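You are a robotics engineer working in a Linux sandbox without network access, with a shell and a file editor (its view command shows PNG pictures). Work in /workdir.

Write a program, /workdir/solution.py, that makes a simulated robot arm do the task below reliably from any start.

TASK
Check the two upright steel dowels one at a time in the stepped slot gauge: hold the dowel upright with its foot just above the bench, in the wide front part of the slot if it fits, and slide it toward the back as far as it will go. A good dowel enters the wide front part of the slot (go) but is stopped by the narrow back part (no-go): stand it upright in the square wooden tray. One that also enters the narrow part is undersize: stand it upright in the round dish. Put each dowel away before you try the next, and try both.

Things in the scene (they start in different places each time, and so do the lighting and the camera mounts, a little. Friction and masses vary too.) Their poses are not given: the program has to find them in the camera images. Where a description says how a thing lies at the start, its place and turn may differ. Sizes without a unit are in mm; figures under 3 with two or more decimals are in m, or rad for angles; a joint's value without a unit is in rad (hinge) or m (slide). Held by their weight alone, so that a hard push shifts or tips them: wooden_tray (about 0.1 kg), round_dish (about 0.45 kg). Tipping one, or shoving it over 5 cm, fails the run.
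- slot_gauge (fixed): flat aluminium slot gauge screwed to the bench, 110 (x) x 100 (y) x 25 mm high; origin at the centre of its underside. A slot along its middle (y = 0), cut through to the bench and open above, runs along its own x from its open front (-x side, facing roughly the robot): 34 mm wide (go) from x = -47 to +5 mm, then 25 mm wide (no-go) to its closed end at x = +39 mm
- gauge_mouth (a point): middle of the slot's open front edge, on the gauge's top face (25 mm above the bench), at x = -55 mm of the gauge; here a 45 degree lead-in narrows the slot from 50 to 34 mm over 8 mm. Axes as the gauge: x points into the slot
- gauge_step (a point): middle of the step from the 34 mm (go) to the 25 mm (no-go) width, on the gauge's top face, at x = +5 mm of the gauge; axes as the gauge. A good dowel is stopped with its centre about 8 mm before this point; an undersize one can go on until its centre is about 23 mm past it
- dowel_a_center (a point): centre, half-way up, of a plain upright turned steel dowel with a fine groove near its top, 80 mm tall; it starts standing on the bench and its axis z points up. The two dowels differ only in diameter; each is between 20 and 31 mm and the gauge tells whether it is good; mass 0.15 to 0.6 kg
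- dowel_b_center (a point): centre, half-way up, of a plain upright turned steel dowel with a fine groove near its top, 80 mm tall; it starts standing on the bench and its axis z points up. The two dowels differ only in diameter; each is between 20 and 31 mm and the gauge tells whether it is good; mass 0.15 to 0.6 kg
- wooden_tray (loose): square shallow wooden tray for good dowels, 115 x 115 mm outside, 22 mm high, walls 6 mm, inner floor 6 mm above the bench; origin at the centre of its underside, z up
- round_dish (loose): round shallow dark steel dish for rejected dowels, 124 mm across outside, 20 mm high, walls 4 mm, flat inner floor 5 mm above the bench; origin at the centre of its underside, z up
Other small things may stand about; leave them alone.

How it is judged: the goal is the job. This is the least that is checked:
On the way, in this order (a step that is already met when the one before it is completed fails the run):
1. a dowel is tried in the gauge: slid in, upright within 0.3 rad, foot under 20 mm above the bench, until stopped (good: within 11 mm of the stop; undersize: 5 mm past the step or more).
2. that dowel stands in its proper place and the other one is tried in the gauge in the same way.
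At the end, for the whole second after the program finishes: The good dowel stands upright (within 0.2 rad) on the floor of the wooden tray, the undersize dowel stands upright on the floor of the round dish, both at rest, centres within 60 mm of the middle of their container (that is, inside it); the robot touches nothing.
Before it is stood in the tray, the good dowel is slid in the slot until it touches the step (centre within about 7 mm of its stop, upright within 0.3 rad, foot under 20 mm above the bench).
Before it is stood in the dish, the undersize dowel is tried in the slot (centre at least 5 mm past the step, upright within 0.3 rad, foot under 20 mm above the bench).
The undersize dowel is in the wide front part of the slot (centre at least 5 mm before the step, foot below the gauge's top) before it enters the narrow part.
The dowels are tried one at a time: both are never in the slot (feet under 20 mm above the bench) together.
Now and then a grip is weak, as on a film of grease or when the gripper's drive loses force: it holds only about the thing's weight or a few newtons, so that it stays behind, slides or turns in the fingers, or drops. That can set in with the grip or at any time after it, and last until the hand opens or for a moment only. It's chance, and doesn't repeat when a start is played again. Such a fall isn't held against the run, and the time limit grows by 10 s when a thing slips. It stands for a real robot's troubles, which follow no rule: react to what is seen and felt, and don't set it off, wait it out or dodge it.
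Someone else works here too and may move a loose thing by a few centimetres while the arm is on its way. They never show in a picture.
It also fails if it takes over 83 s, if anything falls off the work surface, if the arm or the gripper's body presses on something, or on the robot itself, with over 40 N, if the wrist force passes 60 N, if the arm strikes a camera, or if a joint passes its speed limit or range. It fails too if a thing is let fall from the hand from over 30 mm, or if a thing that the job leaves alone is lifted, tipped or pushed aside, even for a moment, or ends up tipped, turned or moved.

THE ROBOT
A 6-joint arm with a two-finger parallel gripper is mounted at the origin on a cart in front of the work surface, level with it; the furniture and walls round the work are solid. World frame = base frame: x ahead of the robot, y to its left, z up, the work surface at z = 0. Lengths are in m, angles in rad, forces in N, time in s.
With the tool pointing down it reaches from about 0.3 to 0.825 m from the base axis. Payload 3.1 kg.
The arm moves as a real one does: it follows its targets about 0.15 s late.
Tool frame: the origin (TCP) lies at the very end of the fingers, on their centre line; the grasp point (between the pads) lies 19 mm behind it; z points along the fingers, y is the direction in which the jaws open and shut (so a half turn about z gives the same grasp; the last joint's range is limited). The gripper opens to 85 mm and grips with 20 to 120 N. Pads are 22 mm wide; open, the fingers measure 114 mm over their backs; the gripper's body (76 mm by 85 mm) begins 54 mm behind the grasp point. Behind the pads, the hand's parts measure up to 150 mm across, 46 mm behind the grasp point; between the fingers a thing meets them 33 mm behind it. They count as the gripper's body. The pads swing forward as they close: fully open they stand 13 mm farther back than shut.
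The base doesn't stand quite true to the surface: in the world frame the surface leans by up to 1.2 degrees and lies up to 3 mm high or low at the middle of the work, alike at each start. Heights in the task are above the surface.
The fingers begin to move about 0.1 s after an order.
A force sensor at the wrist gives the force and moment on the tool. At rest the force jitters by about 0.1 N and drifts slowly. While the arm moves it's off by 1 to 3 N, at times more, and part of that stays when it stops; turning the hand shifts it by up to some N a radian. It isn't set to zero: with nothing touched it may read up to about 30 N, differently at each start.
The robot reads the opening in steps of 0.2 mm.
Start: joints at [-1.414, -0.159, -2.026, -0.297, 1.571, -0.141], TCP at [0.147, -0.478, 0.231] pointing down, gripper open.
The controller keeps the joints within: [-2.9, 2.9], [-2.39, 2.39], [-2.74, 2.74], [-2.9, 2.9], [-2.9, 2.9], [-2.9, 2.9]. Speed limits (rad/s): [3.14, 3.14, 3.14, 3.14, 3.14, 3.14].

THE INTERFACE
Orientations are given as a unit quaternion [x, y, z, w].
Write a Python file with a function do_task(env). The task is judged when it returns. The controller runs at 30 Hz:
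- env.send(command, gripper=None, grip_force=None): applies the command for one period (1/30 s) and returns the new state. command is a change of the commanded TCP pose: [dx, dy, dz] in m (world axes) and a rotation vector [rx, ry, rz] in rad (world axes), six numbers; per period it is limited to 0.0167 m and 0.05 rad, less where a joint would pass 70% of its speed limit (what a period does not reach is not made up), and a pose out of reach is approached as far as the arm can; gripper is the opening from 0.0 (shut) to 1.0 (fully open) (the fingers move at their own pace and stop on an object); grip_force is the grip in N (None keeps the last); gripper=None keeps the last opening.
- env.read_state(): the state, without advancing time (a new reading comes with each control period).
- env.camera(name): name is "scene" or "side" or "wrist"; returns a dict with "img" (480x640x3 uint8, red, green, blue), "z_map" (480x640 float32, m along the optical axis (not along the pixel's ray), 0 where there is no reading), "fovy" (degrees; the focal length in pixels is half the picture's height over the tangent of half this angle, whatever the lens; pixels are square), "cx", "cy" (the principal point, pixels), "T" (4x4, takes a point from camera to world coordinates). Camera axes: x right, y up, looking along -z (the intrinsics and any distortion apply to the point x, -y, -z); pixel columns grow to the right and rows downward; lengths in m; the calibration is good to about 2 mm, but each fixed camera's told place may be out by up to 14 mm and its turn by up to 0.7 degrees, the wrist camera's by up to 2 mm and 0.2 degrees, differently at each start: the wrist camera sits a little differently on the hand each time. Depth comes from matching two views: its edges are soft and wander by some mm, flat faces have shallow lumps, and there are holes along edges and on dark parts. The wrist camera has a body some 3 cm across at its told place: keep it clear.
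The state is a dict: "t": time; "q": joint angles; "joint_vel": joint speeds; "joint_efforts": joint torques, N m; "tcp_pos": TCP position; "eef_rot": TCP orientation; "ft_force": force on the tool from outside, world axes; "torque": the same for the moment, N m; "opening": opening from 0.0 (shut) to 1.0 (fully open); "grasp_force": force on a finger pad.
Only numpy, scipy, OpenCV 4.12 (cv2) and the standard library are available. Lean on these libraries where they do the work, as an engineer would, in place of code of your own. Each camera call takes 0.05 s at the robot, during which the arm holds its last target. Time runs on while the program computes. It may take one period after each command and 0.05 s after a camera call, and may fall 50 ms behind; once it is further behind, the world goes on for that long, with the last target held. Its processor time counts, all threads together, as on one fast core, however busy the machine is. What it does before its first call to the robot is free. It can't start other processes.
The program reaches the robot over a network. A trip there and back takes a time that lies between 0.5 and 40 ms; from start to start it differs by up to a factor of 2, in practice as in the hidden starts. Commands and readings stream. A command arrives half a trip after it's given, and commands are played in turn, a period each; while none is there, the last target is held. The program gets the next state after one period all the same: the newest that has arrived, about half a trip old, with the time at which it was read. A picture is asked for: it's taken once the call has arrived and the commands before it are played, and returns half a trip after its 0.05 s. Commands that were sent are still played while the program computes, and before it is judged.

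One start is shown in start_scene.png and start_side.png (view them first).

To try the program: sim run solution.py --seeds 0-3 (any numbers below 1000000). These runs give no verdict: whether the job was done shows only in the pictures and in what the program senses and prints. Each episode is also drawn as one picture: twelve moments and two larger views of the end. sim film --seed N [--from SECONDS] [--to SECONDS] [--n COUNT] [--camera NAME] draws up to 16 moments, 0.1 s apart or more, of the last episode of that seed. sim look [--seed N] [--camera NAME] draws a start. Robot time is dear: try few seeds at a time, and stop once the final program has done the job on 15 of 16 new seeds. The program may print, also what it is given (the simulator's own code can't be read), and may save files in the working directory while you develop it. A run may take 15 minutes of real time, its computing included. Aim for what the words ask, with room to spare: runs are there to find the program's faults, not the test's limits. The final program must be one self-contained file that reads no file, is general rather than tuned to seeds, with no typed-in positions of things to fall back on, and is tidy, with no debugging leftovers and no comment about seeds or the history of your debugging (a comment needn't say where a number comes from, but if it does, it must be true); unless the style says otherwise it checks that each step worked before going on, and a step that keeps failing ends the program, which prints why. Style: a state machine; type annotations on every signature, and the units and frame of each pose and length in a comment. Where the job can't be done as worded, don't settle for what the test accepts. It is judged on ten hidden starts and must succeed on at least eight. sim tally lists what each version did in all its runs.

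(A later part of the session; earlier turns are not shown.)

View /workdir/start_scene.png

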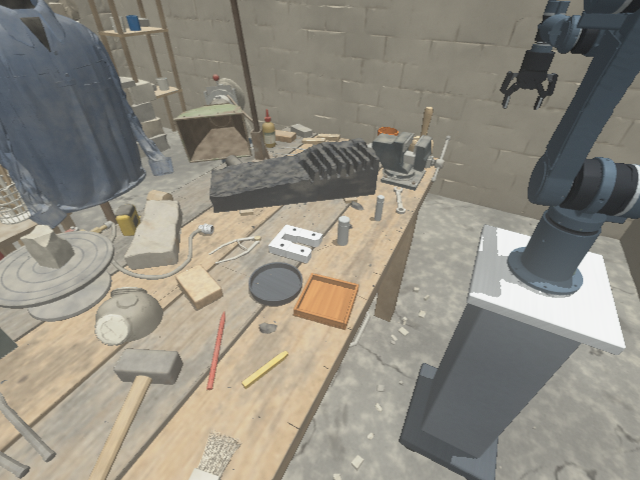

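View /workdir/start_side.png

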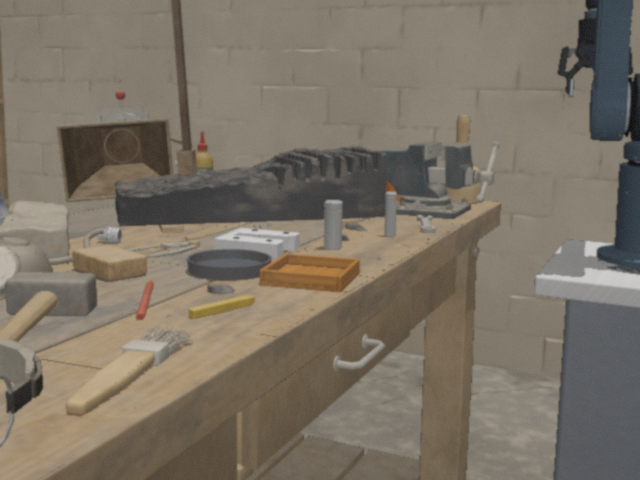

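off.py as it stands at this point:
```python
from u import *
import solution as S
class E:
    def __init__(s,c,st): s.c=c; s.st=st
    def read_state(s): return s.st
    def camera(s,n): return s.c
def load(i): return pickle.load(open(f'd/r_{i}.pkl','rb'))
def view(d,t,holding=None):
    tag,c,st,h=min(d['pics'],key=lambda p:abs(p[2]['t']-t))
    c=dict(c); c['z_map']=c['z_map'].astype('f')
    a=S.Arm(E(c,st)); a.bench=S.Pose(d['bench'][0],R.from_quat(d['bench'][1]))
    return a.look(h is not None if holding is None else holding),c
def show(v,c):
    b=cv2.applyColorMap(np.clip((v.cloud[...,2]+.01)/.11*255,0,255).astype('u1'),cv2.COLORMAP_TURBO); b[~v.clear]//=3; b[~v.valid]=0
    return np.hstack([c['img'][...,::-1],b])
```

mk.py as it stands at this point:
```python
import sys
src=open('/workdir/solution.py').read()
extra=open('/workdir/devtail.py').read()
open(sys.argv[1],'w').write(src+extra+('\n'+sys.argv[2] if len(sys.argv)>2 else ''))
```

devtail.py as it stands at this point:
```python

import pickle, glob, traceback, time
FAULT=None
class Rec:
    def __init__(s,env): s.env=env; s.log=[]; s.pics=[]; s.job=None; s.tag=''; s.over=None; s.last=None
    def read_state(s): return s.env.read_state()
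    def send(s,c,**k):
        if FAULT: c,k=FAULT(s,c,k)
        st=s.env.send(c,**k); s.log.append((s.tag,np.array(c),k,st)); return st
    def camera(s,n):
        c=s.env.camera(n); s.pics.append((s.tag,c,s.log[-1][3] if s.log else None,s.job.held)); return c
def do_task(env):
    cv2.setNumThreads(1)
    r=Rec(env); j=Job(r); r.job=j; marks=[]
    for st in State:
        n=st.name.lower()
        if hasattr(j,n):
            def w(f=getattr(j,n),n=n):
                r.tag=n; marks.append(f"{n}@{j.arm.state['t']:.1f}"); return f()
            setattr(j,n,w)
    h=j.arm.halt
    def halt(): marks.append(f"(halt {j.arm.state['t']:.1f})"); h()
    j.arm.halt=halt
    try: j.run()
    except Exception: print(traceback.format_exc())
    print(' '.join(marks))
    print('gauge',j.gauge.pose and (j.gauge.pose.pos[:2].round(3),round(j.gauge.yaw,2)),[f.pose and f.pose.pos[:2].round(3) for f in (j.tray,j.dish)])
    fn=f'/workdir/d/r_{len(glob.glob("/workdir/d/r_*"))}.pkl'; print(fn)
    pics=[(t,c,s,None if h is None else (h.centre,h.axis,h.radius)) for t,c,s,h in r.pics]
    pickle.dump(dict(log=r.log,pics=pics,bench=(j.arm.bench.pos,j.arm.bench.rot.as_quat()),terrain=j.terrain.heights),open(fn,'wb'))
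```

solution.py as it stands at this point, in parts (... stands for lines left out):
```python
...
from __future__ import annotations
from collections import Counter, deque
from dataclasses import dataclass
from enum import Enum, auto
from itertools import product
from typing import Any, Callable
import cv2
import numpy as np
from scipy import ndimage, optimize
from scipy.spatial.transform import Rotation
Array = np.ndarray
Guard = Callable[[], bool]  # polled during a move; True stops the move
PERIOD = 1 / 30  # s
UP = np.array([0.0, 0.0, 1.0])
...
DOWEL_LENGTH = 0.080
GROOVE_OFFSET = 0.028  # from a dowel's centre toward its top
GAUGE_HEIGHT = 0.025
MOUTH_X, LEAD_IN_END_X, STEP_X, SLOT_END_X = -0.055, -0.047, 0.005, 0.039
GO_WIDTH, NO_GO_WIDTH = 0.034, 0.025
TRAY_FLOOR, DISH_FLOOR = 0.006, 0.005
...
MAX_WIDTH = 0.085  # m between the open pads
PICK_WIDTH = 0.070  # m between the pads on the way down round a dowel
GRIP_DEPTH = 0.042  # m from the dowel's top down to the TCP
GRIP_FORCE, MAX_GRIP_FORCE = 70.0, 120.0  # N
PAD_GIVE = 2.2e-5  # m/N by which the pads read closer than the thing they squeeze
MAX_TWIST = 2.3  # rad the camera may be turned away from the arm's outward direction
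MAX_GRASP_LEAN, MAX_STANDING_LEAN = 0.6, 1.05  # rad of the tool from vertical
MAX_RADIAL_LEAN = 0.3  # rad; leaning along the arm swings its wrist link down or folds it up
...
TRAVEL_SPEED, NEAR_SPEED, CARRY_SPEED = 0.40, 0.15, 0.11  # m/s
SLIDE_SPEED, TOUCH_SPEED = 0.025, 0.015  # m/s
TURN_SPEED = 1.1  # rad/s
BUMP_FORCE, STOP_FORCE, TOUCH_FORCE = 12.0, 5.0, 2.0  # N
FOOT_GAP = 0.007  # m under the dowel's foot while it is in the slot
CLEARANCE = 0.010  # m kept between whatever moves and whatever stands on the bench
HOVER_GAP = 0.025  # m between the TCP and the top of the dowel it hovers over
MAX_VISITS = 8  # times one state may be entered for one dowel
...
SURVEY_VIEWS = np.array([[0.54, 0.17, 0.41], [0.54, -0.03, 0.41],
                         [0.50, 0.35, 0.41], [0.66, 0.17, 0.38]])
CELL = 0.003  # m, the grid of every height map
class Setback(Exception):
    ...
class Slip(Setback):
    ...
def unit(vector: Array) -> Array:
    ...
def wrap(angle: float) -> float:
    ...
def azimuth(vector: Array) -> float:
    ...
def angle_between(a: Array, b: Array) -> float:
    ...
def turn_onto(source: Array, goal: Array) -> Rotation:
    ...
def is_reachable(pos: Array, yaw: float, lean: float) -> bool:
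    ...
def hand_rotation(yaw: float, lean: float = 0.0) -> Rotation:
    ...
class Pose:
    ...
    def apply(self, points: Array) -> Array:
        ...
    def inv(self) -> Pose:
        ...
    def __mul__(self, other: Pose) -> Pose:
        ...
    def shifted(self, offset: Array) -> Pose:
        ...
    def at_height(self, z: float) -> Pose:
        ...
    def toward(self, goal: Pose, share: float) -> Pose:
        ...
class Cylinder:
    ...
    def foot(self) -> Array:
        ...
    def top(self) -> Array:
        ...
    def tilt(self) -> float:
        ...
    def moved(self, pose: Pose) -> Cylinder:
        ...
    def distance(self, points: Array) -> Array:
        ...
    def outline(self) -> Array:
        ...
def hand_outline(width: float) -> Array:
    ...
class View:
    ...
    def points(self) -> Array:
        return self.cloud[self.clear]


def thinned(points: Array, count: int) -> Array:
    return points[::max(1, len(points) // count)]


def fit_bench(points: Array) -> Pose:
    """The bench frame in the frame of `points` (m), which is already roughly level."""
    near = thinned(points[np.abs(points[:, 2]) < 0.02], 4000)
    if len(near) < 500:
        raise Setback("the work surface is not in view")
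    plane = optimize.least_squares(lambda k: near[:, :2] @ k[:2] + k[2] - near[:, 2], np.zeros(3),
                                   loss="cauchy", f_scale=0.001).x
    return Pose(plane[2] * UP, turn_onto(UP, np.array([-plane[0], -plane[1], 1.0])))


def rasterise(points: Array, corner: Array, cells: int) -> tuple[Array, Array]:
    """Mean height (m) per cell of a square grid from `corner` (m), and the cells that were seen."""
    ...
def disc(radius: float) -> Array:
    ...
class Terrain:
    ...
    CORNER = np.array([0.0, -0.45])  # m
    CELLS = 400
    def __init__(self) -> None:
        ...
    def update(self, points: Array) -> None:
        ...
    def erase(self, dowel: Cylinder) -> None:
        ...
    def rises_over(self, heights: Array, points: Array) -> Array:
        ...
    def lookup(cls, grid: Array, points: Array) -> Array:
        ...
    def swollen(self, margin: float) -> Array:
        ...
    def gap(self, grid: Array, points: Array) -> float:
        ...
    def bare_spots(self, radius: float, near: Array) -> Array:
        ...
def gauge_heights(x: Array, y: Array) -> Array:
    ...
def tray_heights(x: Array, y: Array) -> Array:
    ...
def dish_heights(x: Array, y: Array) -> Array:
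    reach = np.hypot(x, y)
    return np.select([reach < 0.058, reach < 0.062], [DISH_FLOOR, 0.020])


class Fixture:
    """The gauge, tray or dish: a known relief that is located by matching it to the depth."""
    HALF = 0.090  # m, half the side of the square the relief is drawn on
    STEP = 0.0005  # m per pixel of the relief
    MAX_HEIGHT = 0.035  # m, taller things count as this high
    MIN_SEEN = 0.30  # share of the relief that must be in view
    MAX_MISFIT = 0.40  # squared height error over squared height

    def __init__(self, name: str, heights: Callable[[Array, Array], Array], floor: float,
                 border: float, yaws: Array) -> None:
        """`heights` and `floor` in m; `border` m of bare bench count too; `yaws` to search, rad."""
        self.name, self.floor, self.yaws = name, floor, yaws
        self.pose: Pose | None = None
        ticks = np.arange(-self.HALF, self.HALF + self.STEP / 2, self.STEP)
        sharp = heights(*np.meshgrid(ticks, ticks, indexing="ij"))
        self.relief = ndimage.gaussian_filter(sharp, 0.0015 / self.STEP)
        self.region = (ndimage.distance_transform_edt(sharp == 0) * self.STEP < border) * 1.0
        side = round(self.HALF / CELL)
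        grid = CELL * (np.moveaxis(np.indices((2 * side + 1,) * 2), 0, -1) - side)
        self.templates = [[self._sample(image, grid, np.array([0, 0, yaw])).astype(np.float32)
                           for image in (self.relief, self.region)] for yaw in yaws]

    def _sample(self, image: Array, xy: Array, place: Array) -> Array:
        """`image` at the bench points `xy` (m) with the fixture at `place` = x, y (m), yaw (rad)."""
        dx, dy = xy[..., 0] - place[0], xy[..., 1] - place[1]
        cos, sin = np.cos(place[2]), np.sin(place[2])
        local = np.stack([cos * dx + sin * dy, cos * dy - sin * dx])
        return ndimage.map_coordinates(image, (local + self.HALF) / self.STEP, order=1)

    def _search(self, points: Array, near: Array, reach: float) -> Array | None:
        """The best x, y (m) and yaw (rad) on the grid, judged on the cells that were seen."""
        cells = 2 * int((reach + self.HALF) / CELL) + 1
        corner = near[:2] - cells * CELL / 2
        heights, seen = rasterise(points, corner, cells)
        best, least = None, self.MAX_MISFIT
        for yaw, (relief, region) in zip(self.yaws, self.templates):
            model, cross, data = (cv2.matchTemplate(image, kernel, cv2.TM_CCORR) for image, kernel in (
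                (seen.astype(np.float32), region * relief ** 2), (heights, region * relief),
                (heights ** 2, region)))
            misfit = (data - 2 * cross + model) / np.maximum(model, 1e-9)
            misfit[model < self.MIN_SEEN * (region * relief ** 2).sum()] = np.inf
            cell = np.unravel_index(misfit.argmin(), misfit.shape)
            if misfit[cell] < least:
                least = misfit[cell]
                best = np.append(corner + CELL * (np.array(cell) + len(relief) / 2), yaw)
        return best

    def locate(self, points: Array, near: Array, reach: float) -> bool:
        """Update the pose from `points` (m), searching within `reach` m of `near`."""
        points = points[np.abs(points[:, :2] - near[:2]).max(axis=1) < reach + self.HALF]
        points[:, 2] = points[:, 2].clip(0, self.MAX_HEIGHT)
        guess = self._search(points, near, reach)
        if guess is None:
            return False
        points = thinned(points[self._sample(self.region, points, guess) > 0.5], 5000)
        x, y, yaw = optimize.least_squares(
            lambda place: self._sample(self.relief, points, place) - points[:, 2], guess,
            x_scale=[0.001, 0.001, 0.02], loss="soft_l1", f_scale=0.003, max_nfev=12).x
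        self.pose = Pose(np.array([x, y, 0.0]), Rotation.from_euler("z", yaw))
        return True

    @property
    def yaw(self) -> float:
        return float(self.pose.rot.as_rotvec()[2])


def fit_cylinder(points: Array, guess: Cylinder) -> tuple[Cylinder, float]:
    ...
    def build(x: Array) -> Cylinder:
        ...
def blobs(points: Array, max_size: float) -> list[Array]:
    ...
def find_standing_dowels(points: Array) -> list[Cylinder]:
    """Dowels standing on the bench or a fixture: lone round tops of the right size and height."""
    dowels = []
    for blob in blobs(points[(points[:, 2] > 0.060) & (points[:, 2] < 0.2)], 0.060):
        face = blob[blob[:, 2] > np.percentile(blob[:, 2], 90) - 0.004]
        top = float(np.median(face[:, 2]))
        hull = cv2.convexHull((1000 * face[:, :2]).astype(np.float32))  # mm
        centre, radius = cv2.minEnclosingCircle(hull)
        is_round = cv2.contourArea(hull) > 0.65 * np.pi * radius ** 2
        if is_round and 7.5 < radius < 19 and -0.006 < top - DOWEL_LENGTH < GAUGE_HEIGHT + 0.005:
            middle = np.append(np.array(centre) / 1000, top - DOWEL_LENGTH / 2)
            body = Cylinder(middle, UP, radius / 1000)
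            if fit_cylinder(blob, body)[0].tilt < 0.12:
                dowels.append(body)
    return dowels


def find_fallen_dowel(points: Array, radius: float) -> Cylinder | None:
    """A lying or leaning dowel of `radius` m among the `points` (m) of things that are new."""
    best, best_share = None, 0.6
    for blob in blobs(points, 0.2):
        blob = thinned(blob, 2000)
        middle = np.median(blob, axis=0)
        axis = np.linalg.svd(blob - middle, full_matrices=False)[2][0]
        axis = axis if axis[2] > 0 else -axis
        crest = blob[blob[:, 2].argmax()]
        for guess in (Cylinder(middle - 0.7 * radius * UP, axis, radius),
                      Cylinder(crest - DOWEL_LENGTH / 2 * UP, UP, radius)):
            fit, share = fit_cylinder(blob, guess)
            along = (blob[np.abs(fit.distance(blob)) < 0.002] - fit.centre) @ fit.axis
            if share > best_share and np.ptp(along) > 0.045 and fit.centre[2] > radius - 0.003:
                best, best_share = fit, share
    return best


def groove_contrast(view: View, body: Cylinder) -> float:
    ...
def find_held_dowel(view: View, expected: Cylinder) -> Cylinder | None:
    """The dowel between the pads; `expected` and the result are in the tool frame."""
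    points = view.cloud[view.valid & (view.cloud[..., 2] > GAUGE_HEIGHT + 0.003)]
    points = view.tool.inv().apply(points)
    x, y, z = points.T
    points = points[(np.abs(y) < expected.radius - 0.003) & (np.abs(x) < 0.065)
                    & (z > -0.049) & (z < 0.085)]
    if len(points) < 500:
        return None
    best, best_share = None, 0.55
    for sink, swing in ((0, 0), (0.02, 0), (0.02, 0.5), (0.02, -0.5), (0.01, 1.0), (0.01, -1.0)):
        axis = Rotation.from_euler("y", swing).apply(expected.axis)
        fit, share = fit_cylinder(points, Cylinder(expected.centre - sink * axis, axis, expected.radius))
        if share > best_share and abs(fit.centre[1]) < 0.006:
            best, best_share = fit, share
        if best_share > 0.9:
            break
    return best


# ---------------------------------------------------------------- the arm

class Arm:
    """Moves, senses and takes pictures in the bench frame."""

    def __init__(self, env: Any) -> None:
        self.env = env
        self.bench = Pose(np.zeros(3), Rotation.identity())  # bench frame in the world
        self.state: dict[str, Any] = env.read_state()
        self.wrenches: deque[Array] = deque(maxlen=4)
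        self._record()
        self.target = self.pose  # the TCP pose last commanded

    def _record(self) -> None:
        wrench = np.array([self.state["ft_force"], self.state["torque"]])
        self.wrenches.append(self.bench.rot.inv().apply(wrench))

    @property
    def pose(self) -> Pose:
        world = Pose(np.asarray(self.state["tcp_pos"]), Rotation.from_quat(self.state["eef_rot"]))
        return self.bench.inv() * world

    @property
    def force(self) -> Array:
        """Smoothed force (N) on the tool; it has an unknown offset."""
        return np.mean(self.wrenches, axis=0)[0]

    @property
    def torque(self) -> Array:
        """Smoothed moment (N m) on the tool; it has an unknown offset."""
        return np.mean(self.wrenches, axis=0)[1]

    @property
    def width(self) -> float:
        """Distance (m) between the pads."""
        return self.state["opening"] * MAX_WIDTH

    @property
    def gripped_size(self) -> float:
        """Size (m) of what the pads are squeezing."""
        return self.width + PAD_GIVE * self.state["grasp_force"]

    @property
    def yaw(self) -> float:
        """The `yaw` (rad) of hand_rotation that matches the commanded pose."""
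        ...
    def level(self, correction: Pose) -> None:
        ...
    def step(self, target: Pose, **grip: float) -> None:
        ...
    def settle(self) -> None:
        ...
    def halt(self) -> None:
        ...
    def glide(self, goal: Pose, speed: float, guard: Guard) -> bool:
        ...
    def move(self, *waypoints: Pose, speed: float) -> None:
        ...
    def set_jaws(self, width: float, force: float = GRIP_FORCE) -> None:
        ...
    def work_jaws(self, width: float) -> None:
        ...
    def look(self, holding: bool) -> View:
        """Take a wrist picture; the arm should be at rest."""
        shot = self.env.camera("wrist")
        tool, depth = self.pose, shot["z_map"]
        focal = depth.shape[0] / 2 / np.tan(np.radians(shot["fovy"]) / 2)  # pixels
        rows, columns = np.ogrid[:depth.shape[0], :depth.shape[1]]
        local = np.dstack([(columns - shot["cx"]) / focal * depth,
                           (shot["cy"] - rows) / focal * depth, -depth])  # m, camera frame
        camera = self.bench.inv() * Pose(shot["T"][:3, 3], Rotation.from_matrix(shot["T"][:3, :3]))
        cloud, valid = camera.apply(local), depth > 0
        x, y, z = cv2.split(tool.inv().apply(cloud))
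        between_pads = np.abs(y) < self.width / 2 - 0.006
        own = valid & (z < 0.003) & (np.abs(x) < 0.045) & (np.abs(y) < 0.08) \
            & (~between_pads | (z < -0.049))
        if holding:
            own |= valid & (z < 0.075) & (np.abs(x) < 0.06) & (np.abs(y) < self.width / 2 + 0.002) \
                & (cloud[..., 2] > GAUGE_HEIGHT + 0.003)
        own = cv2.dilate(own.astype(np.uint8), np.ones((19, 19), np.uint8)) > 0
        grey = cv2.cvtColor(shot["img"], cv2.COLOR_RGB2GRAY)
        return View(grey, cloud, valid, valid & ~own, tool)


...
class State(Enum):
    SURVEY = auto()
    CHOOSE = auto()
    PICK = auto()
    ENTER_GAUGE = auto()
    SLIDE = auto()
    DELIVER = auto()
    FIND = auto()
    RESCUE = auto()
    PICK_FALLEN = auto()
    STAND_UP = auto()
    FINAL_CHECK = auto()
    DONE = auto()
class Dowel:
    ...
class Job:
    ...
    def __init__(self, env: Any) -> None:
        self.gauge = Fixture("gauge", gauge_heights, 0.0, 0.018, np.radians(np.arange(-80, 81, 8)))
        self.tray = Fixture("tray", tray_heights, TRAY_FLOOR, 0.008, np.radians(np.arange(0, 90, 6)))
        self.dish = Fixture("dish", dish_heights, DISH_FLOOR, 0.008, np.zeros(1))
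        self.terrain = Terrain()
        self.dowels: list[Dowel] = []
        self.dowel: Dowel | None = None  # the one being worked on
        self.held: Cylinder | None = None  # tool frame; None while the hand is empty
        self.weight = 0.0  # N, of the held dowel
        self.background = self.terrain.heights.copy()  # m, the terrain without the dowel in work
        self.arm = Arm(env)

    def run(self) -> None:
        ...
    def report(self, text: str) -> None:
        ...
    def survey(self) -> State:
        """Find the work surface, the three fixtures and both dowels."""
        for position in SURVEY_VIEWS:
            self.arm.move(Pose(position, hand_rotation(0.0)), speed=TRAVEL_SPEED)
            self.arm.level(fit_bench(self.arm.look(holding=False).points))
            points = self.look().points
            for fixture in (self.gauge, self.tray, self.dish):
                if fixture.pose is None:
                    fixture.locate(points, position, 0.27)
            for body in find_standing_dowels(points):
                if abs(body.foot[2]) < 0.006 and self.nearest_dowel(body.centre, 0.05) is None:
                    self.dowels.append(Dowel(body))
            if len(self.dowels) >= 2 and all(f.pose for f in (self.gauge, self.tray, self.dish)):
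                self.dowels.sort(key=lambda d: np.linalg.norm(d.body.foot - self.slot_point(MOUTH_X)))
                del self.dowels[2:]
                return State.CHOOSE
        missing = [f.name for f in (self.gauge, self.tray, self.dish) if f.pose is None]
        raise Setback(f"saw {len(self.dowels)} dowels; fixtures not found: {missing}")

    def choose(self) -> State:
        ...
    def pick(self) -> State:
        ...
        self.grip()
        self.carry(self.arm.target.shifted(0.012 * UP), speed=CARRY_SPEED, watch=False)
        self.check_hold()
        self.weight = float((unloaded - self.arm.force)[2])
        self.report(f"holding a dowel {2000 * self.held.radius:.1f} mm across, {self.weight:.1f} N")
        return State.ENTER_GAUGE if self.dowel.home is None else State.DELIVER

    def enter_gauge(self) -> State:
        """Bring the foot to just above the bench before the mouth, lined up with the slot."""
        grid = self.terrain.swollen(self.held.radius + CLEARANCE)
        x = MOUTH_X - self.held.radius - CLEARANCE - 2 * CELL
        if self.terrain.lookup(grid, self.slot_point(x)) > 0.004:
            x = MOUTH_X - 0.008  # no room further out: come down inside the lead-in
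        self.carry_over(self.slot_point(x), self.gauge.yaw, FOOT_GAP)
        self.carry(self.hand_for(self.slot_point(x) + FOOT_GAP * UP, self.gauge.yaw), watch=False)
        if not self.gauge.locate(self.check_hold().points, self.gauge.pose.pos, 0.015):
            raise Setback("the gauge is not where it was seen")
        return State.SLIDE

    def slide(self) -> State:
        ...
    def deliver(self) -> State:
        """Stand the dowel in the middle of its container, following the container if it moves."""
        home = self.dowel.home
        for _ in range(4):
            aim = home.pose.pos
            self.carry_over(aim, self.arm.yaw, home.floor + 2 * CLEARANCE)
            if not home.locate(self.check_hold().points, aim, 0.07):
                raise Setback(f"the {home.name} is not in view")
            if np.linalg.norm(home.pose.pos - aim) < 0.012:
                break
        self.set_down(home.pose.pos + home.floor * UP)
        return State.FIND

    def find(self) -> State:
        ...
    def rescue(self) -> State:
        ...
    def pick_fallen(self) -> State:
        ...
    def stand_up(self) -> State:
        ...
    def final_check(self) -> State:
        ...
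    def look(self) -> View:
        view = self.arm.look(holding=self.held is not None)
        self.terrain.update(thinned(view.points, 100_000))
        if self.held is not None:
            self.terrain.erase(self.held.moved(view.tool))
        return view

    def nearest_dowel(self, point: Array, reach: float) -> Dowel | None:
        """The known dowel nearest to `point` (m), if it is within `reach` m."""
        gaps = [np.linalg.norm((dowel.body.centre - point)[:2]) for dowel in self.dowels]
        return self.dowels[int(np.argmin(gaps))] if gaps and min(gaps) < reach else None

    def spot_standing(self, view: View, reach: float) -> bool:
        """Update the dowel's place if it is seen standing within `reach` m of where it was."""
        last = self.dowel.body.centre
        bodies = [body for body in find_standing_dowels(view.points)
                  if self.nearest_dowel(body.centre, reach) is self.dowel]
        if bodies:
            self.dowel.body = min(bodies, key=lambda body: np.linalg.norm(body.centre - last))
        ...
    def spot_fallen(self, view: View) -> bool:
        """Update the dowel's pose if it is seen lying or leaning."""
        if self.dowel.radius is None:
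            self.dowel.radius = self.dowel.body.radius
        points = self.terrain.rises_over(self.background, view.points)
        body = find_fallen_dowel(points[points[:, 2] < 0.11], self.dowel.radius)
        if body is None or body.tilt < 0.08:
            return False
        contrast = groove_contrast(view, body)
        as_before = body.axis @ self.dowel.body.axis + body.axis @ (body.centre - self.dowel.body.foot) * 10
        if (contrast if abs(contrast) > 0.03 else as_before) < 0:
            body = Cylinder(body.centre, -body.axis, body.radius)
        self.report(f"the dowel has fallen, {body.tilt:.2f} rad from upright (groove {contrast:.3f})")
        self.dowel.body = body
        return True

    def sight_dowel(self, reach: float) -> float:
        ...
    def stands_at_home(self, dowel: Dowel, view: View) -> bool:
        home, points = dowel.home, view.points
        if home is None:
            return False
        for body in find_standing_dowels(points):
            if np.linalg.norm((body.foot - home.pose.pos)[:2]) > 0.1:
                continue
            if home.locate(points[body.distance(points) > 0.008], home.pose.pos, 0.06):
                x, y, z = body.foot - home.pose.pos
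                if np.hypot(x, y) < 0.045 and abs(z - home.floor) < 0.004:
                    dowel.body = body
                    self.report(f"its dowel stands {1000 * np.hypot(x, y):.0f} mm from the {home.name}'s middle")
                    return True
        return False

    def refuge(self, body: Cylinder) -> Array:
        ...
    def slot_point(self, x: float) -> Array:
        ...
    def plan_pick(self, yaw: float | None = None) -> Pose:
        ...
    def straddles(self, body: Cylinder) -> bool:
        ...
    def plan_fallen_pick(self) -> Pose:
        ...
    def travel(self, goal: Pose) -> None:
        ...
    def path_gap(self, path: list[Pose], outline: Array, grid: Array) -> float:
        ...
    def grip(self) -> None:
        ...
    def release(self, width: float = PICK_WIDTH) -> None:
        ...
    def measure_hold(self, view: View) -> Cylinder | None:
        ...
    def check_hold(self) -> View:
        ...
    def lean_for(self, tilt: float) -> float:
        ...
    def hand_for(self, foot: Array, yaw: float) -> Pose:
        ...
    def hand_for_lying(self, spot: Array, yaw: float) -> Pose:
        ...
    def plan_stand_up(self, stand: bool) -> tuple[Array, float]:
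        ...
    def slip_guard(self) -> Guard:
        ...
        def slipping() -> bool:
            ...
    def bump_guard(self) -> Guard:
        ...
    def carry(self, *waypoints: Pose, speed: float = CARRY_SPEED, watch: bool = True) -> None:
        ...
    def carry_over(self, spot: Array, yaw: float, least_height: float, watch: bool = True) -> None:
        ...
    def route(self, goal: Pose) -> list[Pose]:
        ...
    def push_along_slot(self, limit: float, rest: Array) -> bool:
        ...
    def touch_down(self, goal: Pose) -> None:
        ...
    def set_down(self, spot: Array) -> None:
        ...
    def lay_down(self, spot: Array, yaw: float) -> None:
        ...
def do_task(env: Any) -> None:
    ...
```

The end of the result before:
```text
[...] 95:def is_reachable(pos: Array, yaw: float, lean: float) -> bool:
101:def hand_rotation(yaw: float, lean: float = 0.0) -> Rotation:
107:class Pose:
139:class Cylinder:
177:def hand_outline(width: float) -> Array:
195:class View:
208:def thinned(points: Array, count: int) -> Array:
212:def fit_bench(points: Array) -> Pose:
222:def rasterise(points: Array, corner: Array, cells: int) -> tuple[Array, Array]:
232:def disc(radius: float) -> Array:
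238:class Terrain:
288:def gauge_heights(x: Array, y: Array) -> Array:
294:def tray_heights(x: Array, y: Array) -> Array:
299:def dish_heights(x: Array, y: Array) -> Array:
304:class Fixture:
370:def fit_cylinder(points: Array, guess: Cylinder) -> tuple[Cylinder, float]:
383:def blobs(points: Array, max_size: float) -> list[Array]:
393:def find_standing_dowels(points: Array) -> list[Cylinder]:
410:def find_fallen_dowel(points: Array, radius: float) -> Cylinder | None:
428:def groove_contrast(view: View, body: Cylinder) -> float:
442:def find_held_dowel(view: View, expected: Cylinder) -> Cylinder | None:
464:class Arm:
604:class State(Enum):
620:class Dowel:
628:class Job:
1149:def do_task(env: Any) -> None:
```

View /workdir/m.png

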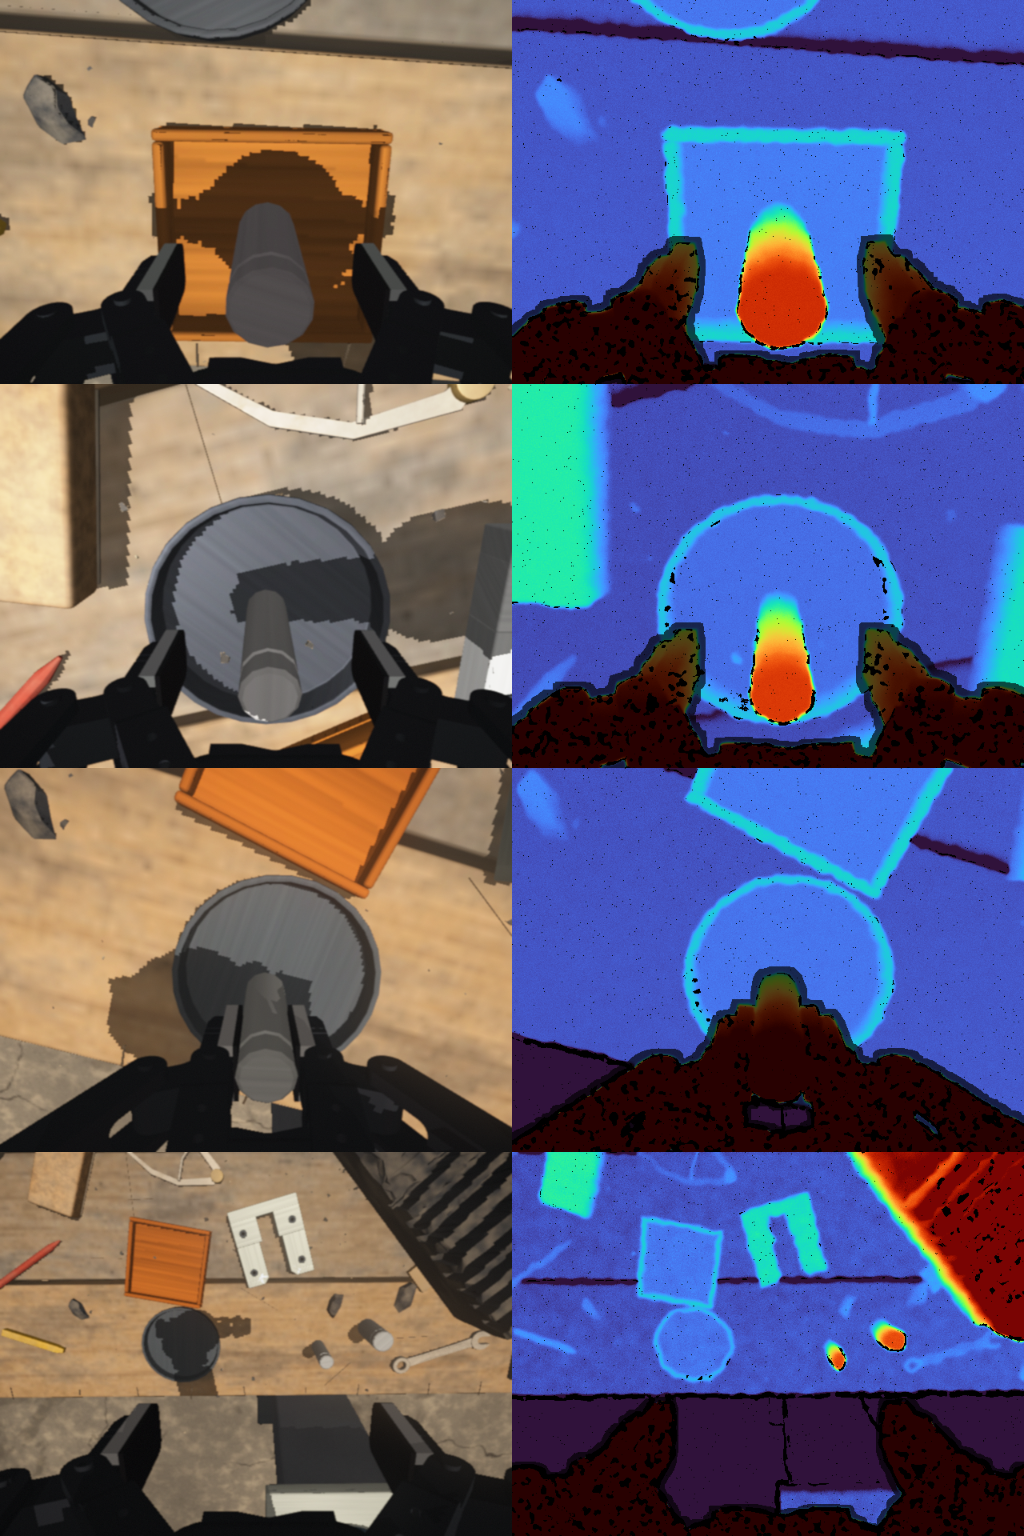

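```bash
cd /workdir; cat > a6.py <<'E'
from off import *
import time
src=open('solution.py').read().replace("        return best\n\n    def locate","        self.least=least\n        return best\n\n    def locate").replace("if fit_cylinder(blob, body)[0].tilt < 0.12:","print('    ',len(blob),middle,round(radius,1),round(fit_cylinder(blob, body)[0].tilt,2))\n            if 1:")
exec(src,S.__dict__)
cv2.setNumThreads(1)
j=S.Job(E(None,load(1)['log'][0][3]))
for i,f,p in((1,j.tray,[.447,.339]),(2,j.dish,[.608,.345]),(3,j.dish,[.582,.363]),(4,j.dish,[.447,.295])):
  d=load(i); f.MAX_MISFIT=2
  for tag,c,st,h in d['pics'][1:17]:
    t0=time.process_time(); v,c=view(d,st['t']); t1=time.process_time()
    if h is None: S.find_standing_dowels(v.points)
    t2=time.process_time()
    if tag in('find','deliver','survey'):
        pts=v.cloud[v.clear&~(cv2.dilate((v.valid&(v.cloud[...,2]>.04)).astype('u1'),np.ones((19,19)))>0)]
        ok=f.locate(pts,np.r_[p,0],.06); b=S.fit_bench(v.points); t3=time.process_time()
        print(i,tag,round(st['t'],1),ok and f.pose.pos,f.least,'dz',b.apply([*p,0])[2].round(4),b.rot.as_rotvec(),np.diff([t0,t1,t2,t3]))
E
python3 a6.py
```

```text
     553 [0.442  0.1738 0.0406] 14.0 0.13
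     286 [0.4453 0.0346 0.0406] 9.0 0.05
1 survey 2.8 [0.4472 0.3394 0.    ] 0.262083 dz 0.0011 [-0.0014  0.0005  0.    ] [0.6578 0.067  0.5699]
     3039 [0.4317 0.0542 0.0416] 11.6 0.01
     4427 [0.4417 0.1746 0.0415] 15.0 0.01
     11164 [0.4409 0.1746 0.0416] 15.8 0.01
1 deliver 18.4 [0.4471 0.3394 0.    ] 0.20481554 dz 0.001 [-0.0012  0.0033  0.    ] [0.0296 0.     0.5577]
1 deliver 21.0 [0.4471 0.3395 0.    ] 0.23665954 dz 0.0011 [-0.0015  0.005   0.    ] [0.0366 0.     0.5113]
     11652 [0.4502 0.3408 0.047 ] 15.7 0.02
1 find 21.6 [0.4471 0.3395 0.    ] 0.30801255 dz 0.0011 [-0.0012  0.0061  0.    ] [0.0255 0.0371 0.4908]
     12141 [0.4501 0.3406 0.047 ] 16.0 0.0
1 deliver 24.4 [0.4472 0.3395 0.    ] 0.2331786 dz 0.001 [-0.0012  0.0051  0.    ] [0.0291 0.     0.4348]
1 deliver 26.4 [0.4472 0.3394 0.    ] 0.24036096 dz 0.0011 [-0.0016  0.0055  0.    ] [0.0274 0.     0.4318]
     12236 [0.4498 0.3402 0.0471] 16.0 0.0
1 find 27.1 [0.4472 0.3395 0.    ] 0.30329803 dz 0.0011 [-0.0015  0.0064  0.    ] [0.021  0.0355 0.5503]
     539 [0.4242 0.0456 0.0396] 13.3 0.08
     269 [0.4478 0.132  0.0385] 8.7 0.07
2 survey 2.9 [0.6087 0.3464 0.    ] 0.16741267 dz -0.0018 [-0.0044 -0.0006  0.    ] [0.0294 0.0762 0.1545]
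     5135 [0.4243 0.0458 0.0406] 15.6 0.01
     2396 [0.4624 0.1232 0.0403] 10.8 0.04
     3887 [0.4249 0.0456 0.0407] 15.4 0.01
     2354 [0.4626 0.1237 0.0402] 10.7 0.02
     6093 [0.4623 0.1246 0.0404] 11.3 0.02
2 deliver 19.9 [0.6076 0.3448 0.    ] 0.17176162 dz -0.0005 [-0.0043  0.0016  0.    ] [0.0309 0.     0.216 ]
2 deliver 22.0 [0.6075 0.3449 0.    ] 0.15237322 dz -0.0004 [-0.0043  0.0019  0.    ] [0.0207 0.     0.2053]
     6633 [0.6096 0.345  0.0445] 11.2 0.0
2 find 22.7 [0.6077 0.3449 0.    ] 0.24354124 dz -0.0003 [-0.0039  0.0028  0.    ] [0.019  0.0351 0.178 ]
     6659 [0.6092 0.3444 0.0445] 11.3 0.01
2 deliver 25.1 [0.6075 0.3449 0.    ] 0.18914358 dz -0.0005 [-0.0042  0.0019  0.    ] [0.0222 0.     0.1831]
2 deliver 26.9 [0.6075 0.345  0.    ] 0.15316767 dz -0.0004 [-0.004   0.0013  0.    ] [0.0221 0.     0.2028]
     6581 [0.6095 0.3447 0.0445] 11.3 0.01
2 find 27.6 [0.6077 0.3448 0.    ] 0.2709766 dz -0.0003 [-0.004   0.0023  0.    ] [0.0253 0.0359 0.2204]
     218 [0.4551 0.1516 0.0396] 7.7 0.12
     611 [0.4749 0.0042 0.04  ] 13.7 0.09
3 survey 2.8 [0.5818 0.3657 0.    ] 0.13473922 dz -0.0 [-0.0003  0.0001  0.    ] [0.0184 0.0465 0.1315]
     2347 [0.4538 0.1514 0.041 ] 10.4 0.02
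     6150 [0.4532 0.1516 0.0412] 11.5 0.01
     5525 [0.4886 0.1725 0.0411] 11.4 0.0
3 find 11.6 [0.6066 0.3084 0.    ] 0.81418014 dz 0.0009 [0.0002 0.001  0.    ] [0.0171 0.0318 0.1593]
     6011 [0.4889 0.1725 0.041 ] 11.1 0.02
3 deliver 24.6 [0.5819 0.3631 0.    ] 0.19392723 dz 0.0002 [ 0.0005 -0.0005  0.    ] [0.0209 0.     0.1589]
3 deliver 26.8 [0.5817 0.363  0.    ] 0.20258807 dz 0.0003 [0.0013 0.     0.    ] [0.0228 0.     0.2347]
     6700 [0.5842 0.3648 0.0453] 11.3 0.02
3 find 27.5 [0.5819 0.3629 0.    ] 0.30775055 dz 0.0004 [0.0012 0.0005 0.    ] [0.0293 0.0411 0.224 ]
     652 [ 0.4715 -0.0004  0.0406] 14.4 0.05
4 survey 2.9 [0.4472 0.2961 0.    ] 0.31977344 dz 0.0002 [-0.0027  0.0001  0.    ] [0.0219 0.0593 0.2214]
     322 [0.4399 0.0745 0.0409] 9.8 0.1
     523 [ 0.4712 -0.0032  0.0412] 13.8 0.1
4 survey 4.3 [0.4478 0.2963 0.    ] 0.37507263 dz 0.0005 [-0.0022  0.0001  0.    ] [0.0309 0.0952 0.2347]
     322 [0.4399 0.0745 0.0409] 9.8 0.1
     523 [ 0.4712 -0.0032  0.0412] 13.8 0.1
4 survey 4.3 [0.4478 0.2963 0.    ] 0.37507263 dz 0.0005 [-0.0022  0.0001  0.    ] [0.0301 0.1037 0.2128]
     2346 [0.4402 0.0761 0.0413] 10.3 0.03
     5267 [ 0.4714 -0.0014  0.0415] 15.4 0.02
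     6022 [0.4405 0.0758 0.0413] 11.2 0.02
4 deliver 20.9 [0.4468 0.295  0.    ] 0.3926852 dz 0.0006 [-0.0025  0.0019  0.    ] [0.0291 0.     0.2579]
     6388 [0.4494 0.3051 0.0455] 11.1 0.0
4 find 24.2 [0.447  0.2948 0.    ] 0.537105 dz 0.0007 [-0.0029  0.0024  0.    ] [0.0276 0.0383 0.2297]
     6494 [0.4491 0.3056 0.0455] 11.5 0.02
4 deliver 27.8 [0.4469 0.295  0.    ] 0.31897402 dz 0.0005 [-0.0026  0.002   0.    ] [0.0198 0.     0.1695]
```

```bash
cd /workdir; cat > a7.py <<'E'
from off import *
cv2.setNumThreads(1)
base=open('solution.py').read().replace("        return best\n\n    def locate","        self.least=least\n        return best\n\n    def locate")
truth={1:([.591,.16],[.447,.339],[.605,.378]),2:([.559,.19],[.46,.335],[.608,.345]),3:([.58,.168],[.429,.354],[.582,.363]),4:([.603,.152],[.574,.309],[.447,.295])}
V=[]
for i in truth:
  d=load(i)
  for tag,c,st,h in d['pics'][1:19]:
    if (tag in('find','deliver') and st['t']>18 and sum(x[0]==i and x[1]==tag for x in V)<2) or (tag=='survey' and not any(x[0]==i for x in V)):
        v,c=view(d,st['t'])
        pts=v.points if tag=='survey' else v.cloud[v.clear&~(cv2.dilate((v.valid&(v.cloud[...,2]>.034)).astype('u1'),np.ones((25,25)))>0)]
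        V.append((i,tag,pts[::3]))
for blur,border in ((.0015,.008),(.0025,.008),(.0025,.004),(.002,.005),(.0032,.005)):
    exec(base.replace("0.0015 / self.STEP",f"{blur} / self.STEP").replace("FLOOR, 0.008",f"FLOOR, {border}"),S.__dict__)
    j=S.Job(E(None,d['log'][0][3])); out=[];fa=[]
    for i,tag,pts in V:
        pts=pts.copy(); pts[:,2]=pts[:,2].clip(0,.035)
        for k,f in enumerate((j.gauge,j.tray,j.dish)):
            f.MAX_MISFIT=2; p=np.array(truth[i][k])
            if tag=='survey' or k==(1 if i==1 else 2):
                f._search(pts,p,.01); out.append(f"{f.name[0]}{f.least:.2f}")
            if tag=='survey':
                f._search(pts[np.hypot(*(pts[:,:2]-p).T)>.08],np.array([.54,.17]),.27); fa.append(f"{f.name[0]}{f.least:.2f}")
    print(blur,border,' '.join(out),'\n  false',' '.join(fa))
E
python3 a7.py
```

```text
0.0015 0.008 g0.07 t0.23 d0.23 t0.20 t0.24 t0.27 t0.27 g0.04 t0.15 d0.17 d0.16 d0.15 d0.19 d0.21 g0.03 t0.17 d0.13 d0.19 d0.19 d0.24 g0.04 t0.14 d0.33 d0.39 d0.46 d0.32 d0.45 
  false g0.51 t0.42 d0.57 g0.61 t0.49 d0.57 g0.50 t0.42 d0.69 g0.55 t0.35 d0.63
0.0025 0.008 g0.06 t0.21 d0.23 t0.21 t0.25 t0.27 t0.28 g0.03 t0.13 d0.15 d0.21 d0.20 d0.24 d0.26 g0.02 t0.14 d0.11 d0.24 d0.25 d0.30 g0.04 t0.12 d0.30 d0.44 d0.53 d0.36 d0.52 
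  false g0.50 t0.36 d0.51 g0.60 t0.44 d0.54 g0.49 t0.37 d0.66 g0.53 t0.29 d0.60
0.0025 0.004 g0.06 t0.15 d0.16 t0.17 t0.20 t0.21 t0.21 g0.03 t0.10 d0.15 d0.18 d0.17 d0.19 d0.20 g0.02 t0.10 d0.09 d0.20 d0.21 d0.23 g0.04 t0.08 d0.16 d0.24 d0.28 d0.19 d0.28 
  false g0.50 t0.32 d0.49 g0.60 t0.43 d0.38 g0.49 t0.34 d0.47 g0.53 t0.26 d0.45
0.002 0.005 g0.06 t0.17 d0.17 t0.18 t0.21 t0.21 t0.22 g0.04 t0.12 d0.15 d0.16 d0.15 d0.17 d0.19 g0.03 t0.13 d0.10 d0.18 d0.19 d0.22 g0.04 t0.09 d0.21 d0.26 d0.29 d0.20 d0.30 
  false g0.51 t0.37 d0.52 g0.61 t0.46 d0.43 g0.49 t0.38 d0.54 g0.54 t0.30 d0.50
0.0032 0.005 g0.06 t0.18 d0.21 t0.23 t0.26 t0.25 t0.26 g0.03 t0.12 d0.17 d0.26 d0.26 d0.27 d0.29 g0.02 t0.13 d0.12 d0.29 d0.30 d0.32 g0.04 t0.11 d0.21 d0.37 d0.40 d0.30 d0.42 
  false g0.49 t0.31 d0.47 g0.59 t0.41 d0.42 g0.48 t0.32 d0.54 g0.52 t0.25 d0.50
```

```bash
cd /workdir; cat > a8.py <<'E'
from off import *
for i,t,p in ((3,2.8,[.5818,.3657]),(3,24.6,[.5819,.3631]),(3,27.5,[.5819,.3629])):
    v,c=view(load(i),t); P=v.points; r=np.hypot(*(P[:,:2]-p).T)*1000
    print([(k,round(float(np.median(P[abs(r-k)<.7,2]))*1000,1)) for k in range(46,74,2)])
E
python3 a8.py
sed -i 's/^for blur,border in .*/for blur,border,fat in ((.002,.005,1),(.0015,.006,5),(.0015,.006,7),(.002,.006,5),(.002,.006,7)):/; s/exec(base.replace(/exec(base.replace("gaussian_filter(sharp,",f"gaussian_filter(ndimage.maximum_filter(sharp,{fat}),").replace(/; s/print(blur,border,/print(blur,border,fat,/; s/f.MAX_MISFIT=2;/f.MAX_MISFIT=2; f.MIN_SEEN=.75 if tag=="survey" else .3;/' a7.py; python3 a7.py
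```

```text
[(46, 4.9), (48, 5.0), (50, 4.9), (52, 5.0), (54, 5.9), (56, 9.4), (58, 13.9), (60, 14.9), (62, 10.6), (64, 3.0), (66, 0.8), (68, 0.5), (70, 0.0), (72, -0.2)]
[(46, 5.1), (48, 5.2), (50, 5.1), (52, 5.1), (54, 5.2), (56, 6.6), (58, 16.4), (60, 19.6), (62, 14.6), (64, 1.6), (66, 0.5), (68, 0.4), (70, 0.3), (72, 0.2)]
[(46, 5.3), (48, 5.3), (50, 5.3), (52, 5.3), (54, 5.3), (56, 6.8), (58, 16.8), (60, 20.0), (62, 13.7), (64, 0.9), (66, 0.4), (68, 0.4), (70, 0.4), (72, 0.3)]
0.002 0.005 1 g0.06 t0.17 d0.17 t0.18 t0.21 t0.21 t0.22 g0.04 t0.12 d0.15 d0.16 d0.15 d0.17 d0.19 g0.03 t0.13 d0.10 d0.18 d0.19 d0.22 g0.04 t0.09 d0.21 d0.26 d0.29 d0.20 d0.30 
  false g0.51 t0.37 d0.57 g0.61 t0.46 d0.43 g0.54 t0.38 d0.54 g0.54 t0.30 d0.50
0.0015 0.006 5 g0.06 t0.13 d0.13 t0.11 t0.13 t0.15 t0.15 g0.04 t0.13 d0.19 d0.08 d0.09 d0.10 d0.10 g0.03 t0.11 d0.11 d0.07 d0.08 d0.10 g0.03 t0.08 d0.16 d0.12 d0.15 d0.10 d0.14 
  false g0.50 t0.40 d0.42 g0.61 t0.50 d0.37 g0.54 t0.43 d0.37 g0.54 t0.35 d0.36
0.0015 0.006 7 g0.06 t0.11 d0.13 t0.10 t0.11 t0.13 t0.13 g0.05 t0.14 d0.21 d0.10 d0.11 d0.11 d0.11 g0.03 t0.11 d0.12 d0.07 d0.09 d0.10 g0.03 t0.09 d0.15 d0.11 d0.13 d0.11 d0.13 
  false g0.50 t0.41 d0.34 g0.61 t0.51 d0.34 g0.53 t0.44 d0.31 g0.53 t0.35 d0.31
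0.002 0.006 5 g0.05 t0.11 d0.11 t0.10 t0.12 t0.15 t0.14 g0.04 t0.12 d0.17 d0.08 d0.09 d0.10 d0.10 g0.02 t0.10 d0.09 d0.06 d0.08 d0.10 g0.03 t0.07 d0.14 d0.11 d0.14 d0.10 d0.14 
  false g0.49 t0.38 d0.40 g0.60 t0.48 d0.34 g0.53 t0.41 d0.34 g0.53 t0.32 d0.33
0.002 0.006 7 g0.05 t0.10 d0.12 t0.09 t0.10 t0.12 t0.12 g0.04 t0.12 d0.19 d0.09 d0.10 d0.11 d0.11 g0.03 t0.09 d0.11 d0.07 d0.09 d0.10 g0.03 t0.07 d0.13 d0.10 d0.13 d0.10 d0.12 
  false g0.49 t0.39 d0.32 g0.60 t0.49 d0.32 g0.53 t0.42 d0.29 g0.52 t0.33 d0.29
```

```bash
cd /workdir; cat > edlib.py <<'E'
s=open('/workdir/solution.py').read()
def rep(a,b):
    global s
    assert s.count(a)==1,(s.count(a),a); s=s.replace(a,b)
def between(a,b,new):
    global s
    i=s.index(a); j=s.index(b,i); s=s[:i]+new+s[j:]
def save(): open('/workdir/solution.py','w').write(s)
E
cat > ed.py <<'E'
from edlib import *
rep("        self.relief = ndimage.gaussian_filter(sharp, 0.0015 / self.STEP)\n","        widened = ndimage.maximum_filter(sharp, 5)  # stereo depth fattens and softens edges\n        self.relief = ndimage.gaussian_filter(widened, 0.002 / self.STEP)\n")
rep("TRAY_FLOOR, 0.008","TRAY_FLOOR, 0.006"); rep("DISH_FLOOR, 0.008","DISH_FLOOR, 0.006")
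rep("    MIN_SEEN = 0.30  # share of the relief that must be in view\n    MAX_MISFIT = 0.40","    MAX_MISFIT = 0.26")
rep("near: Array, reach: float) -> Array | None:","near: Array, reach: float, min_seen: float) -> Array | None:")
rep("self.MIN_SEEN","min_seen")
rep('''reach: float) -> bool:
        """Update the pose from `points` (m), searching within `reach` m of `near`."""''','''reach: float, min_seen: float) -> bool:
        """Find the pose within `reach` m of `near`; `points` (m) must show `min_seen` of it."""''')
rep("self._search(points, near, reach)","self._search(points, near, reach, min_seen)")
rep('''    @property
    def yaw(self) -> float:
        return float(self.pose''','''    def relocate(self, view: View, reach: float) -> bool:
        """Update the pose from a close, partly hidden view, searching within `reach` m."""
        return self.locate(view.points_below(self.MAX_HEIGHT), self.pose.pos, reach, 0.3)

    @property
    def yaw(self) -> float:
        return float(self.pose''')
rep("fixture.locate(points, position, 0.27)","fixture.locate(points, position, 0.27, 0.75)")
rep("self.gauge.locate(self.check_hold().points, self.gauge.pose.pos, 0.015)","self.gauge.relocate(self.check_hold(), 0.015)")
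rep("home.locate(self.check_hold().points, aim, 0.07)","home.relocate(self.check_hold(), 0.07)")
rep("home.locate(points[body.distance(points) > 0.008], home.pose.pos, 0.06)","home.relocate(view, 0.06)")
rep("        home, points = dowel.home, view.points\n","        home = dowel.home\n")
rep("        for body in find_standing_dowels(points):\n            if np.linalg.norm((body.foot - home","        for body in find_standing_dowels(view.points):\n            if np.linalg.norm((body.foot - home")
rep('''        return self.cloud[self.clear]
''','''        return self.cloud[self.clear]

    @property
    def solid_points(self) -> Array:
        """The points (m) without those smeared out behind the edges of tall things."""
        z, kernel = self.cloud[..., 2].astype(np.float32), np.ones((5, 5), np.uint8)
        highest = cv2.dilate(np.where(self.valid, z, -9), kernel)
        lowest = cv2.erode(np.where(self.valid, z, 9), kernel)
        return self.cloud[self.clear & (highest - lowest < 0.024)]

    def points_below(self, height: float) -> Array:
        """The points (m) well away from anything taller than `height` m."""
        return self.cloud[self.clear & ~grown(self.valid & (self.cloud[..., 2] > height))]


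def grown(mask: Array) -> Array:
    """A pixel mask widened enough to take in the depth's soft edges."""
    return cv2.dilate(mask.astype(np.uint8), np.ones((21, 21), np.uint8)) > 0
''')
rep("        own = cv2.dilate(own.astype(np.uint8), np.ones((19, 19), np.uint8)) > 0\n","")
rep("valid & ~own, tool","valid & ~grown(own), tool")
rep("thinned(view.points, 100_000)","view.solid_points")
rep("self.background, view.points","self.background, view.solid_points")
rep("if fit_cylinder(blob, body)[0].tilt < 0.12:","too_far_to_tell = len(blob) < 1500\n            if too_far_to_tell or fit_cylinder(blob, body)[0].tilt < 0.12:")
rep("7.5 < radius","6.5 < radius")
rep('''            self.arm.level(fit_bench(self.arm.look(holding=False).points))
''','''            if not self.terrain.seen.any():
                self.arm.level(fit_bench(self.arm.look(holding=False).points))
''')
save()
t=open('devtail.py').read()
t=t.replace("pics=[(t,c,s,","pics=[(t,dict(c,z_map=c['z_map'].astype('f2'),img=cv2.imencode('.jpg',c['img'],[1,97])[1]),s,").replace("in r.pics]","in r.pics[:75]]")
open('devtail.py','w').write(t)
t=open('off.py').read()
t=t.replace("    a=S.Arm","    if c['img'].ndim<3: c['img']=cv2.imdecode(c['img'],1)\n    a=S.Arm")
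open('off.py','w').write(t)
E
python3 ed.py; cat > a9.py <<'E'
from off import *
truth={1:([.591,.16],[.447,.339],[.605,.378]),2:([.559,.19],[.46,.335],[.608,.345]),3:([.58,.168],[.429,.354],[.582,.363]),4:([.603,.152],[.574,.309],[.447,.295])}
ims=[]
for i in truth:
  d=load(i); j=S.Job(E(None,d['log'][0][3])); v,c=view(d,2.8)
  print([f.locate(v.points,S.SURVEY_VIEWS[0],.27,.75) and f.pose.pos for f in (j.gauge,j.tray,j.dish)],len(S.find_standing_dowels(v.points)))
  dw=S.Dowel(None,j.tray if i==1 else j.dish)
  for tag,c,st,h in d['pics'][1:20]:
    v,c=view(d,st['t'])
    if st['t']<17: j.terrain.update(v.solid_points)
    if tag=='find': print(j.stands_at_home(dw,v))
    if tag=='enter_gauge': print('g',j.gauge.relocate(v,.015),j.gauge.pose.pos,j.gauge.yaw)
  ims.append(cv2.resize(cv2.applyColorMap(np.clip((j.terrain.heights[90:260,60:340][::-1,::-1]+.01)/.11*255,0,255).astype('u1'),cv2.COLORMAP_TURBO),None,fx=2.5,fy=2.5,interpolation=0))
cv2.imwrite('m.png',np.vstack([np.hstack(ims[:2]),np.hstack(ims[2:])]))
E
python3 a9.py
```

View /workdir/m.png

```text
[array([0.5939, 0.1606, 0.    ]), array([0.4463, 0.3402, 0.    ]), array([0.6051, 0.3792, 0.    ])] 2
g True [0.5922 0.1599 0.    ] 0.07093164899514706
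  0.0 s  its dowel stands 4 mm from the tray's middle
True
  0.0 s  its dowel stands 3 mm from the tray's middle
True
  0.0 s  its dowel stands 3 mm from the tray's middle
True
[array([0.5601, 0.1888, 0.    ]), array([0.4584, 0.3353, 0.    ]), array([0.6086, 0.3473, 0.    ])] 2
g True [0.5604 0.1895 0.    ] -0.2464665206973656
  0.0 s  its dowel stands 2 mm from the dish's middle
True
  0.0 s  its dowel stands 2 mm from the dish's middle
True
[array([0.5808, 0.1673, 0.    ]), array([0.4281, 0.3549, 0.    ]), array([0.5816, 0.3668, 0.    ])] 2
g True [0.5804 0.1672 0.    ] -0.29109271772369694
False
g True [0.5803 0.1671 0.    ] -0.28751260477483986
  0.0 s  its dowel stands 3 mm from the dish's middle
True
[array([0.6059, 0.1536, 0.    ]), array([0.5736, 0.31  , 0.    ]), array([0.4469, 0.2968, 0.    ])] 1
g True [0.6042 0.1528 0.    ] 0.2672573476472905
  0.0 s  its dowel stands 11 mm from the dish's middle
True
  0.0 s  its dowel stands 4 mm from the dish's middle
True
```

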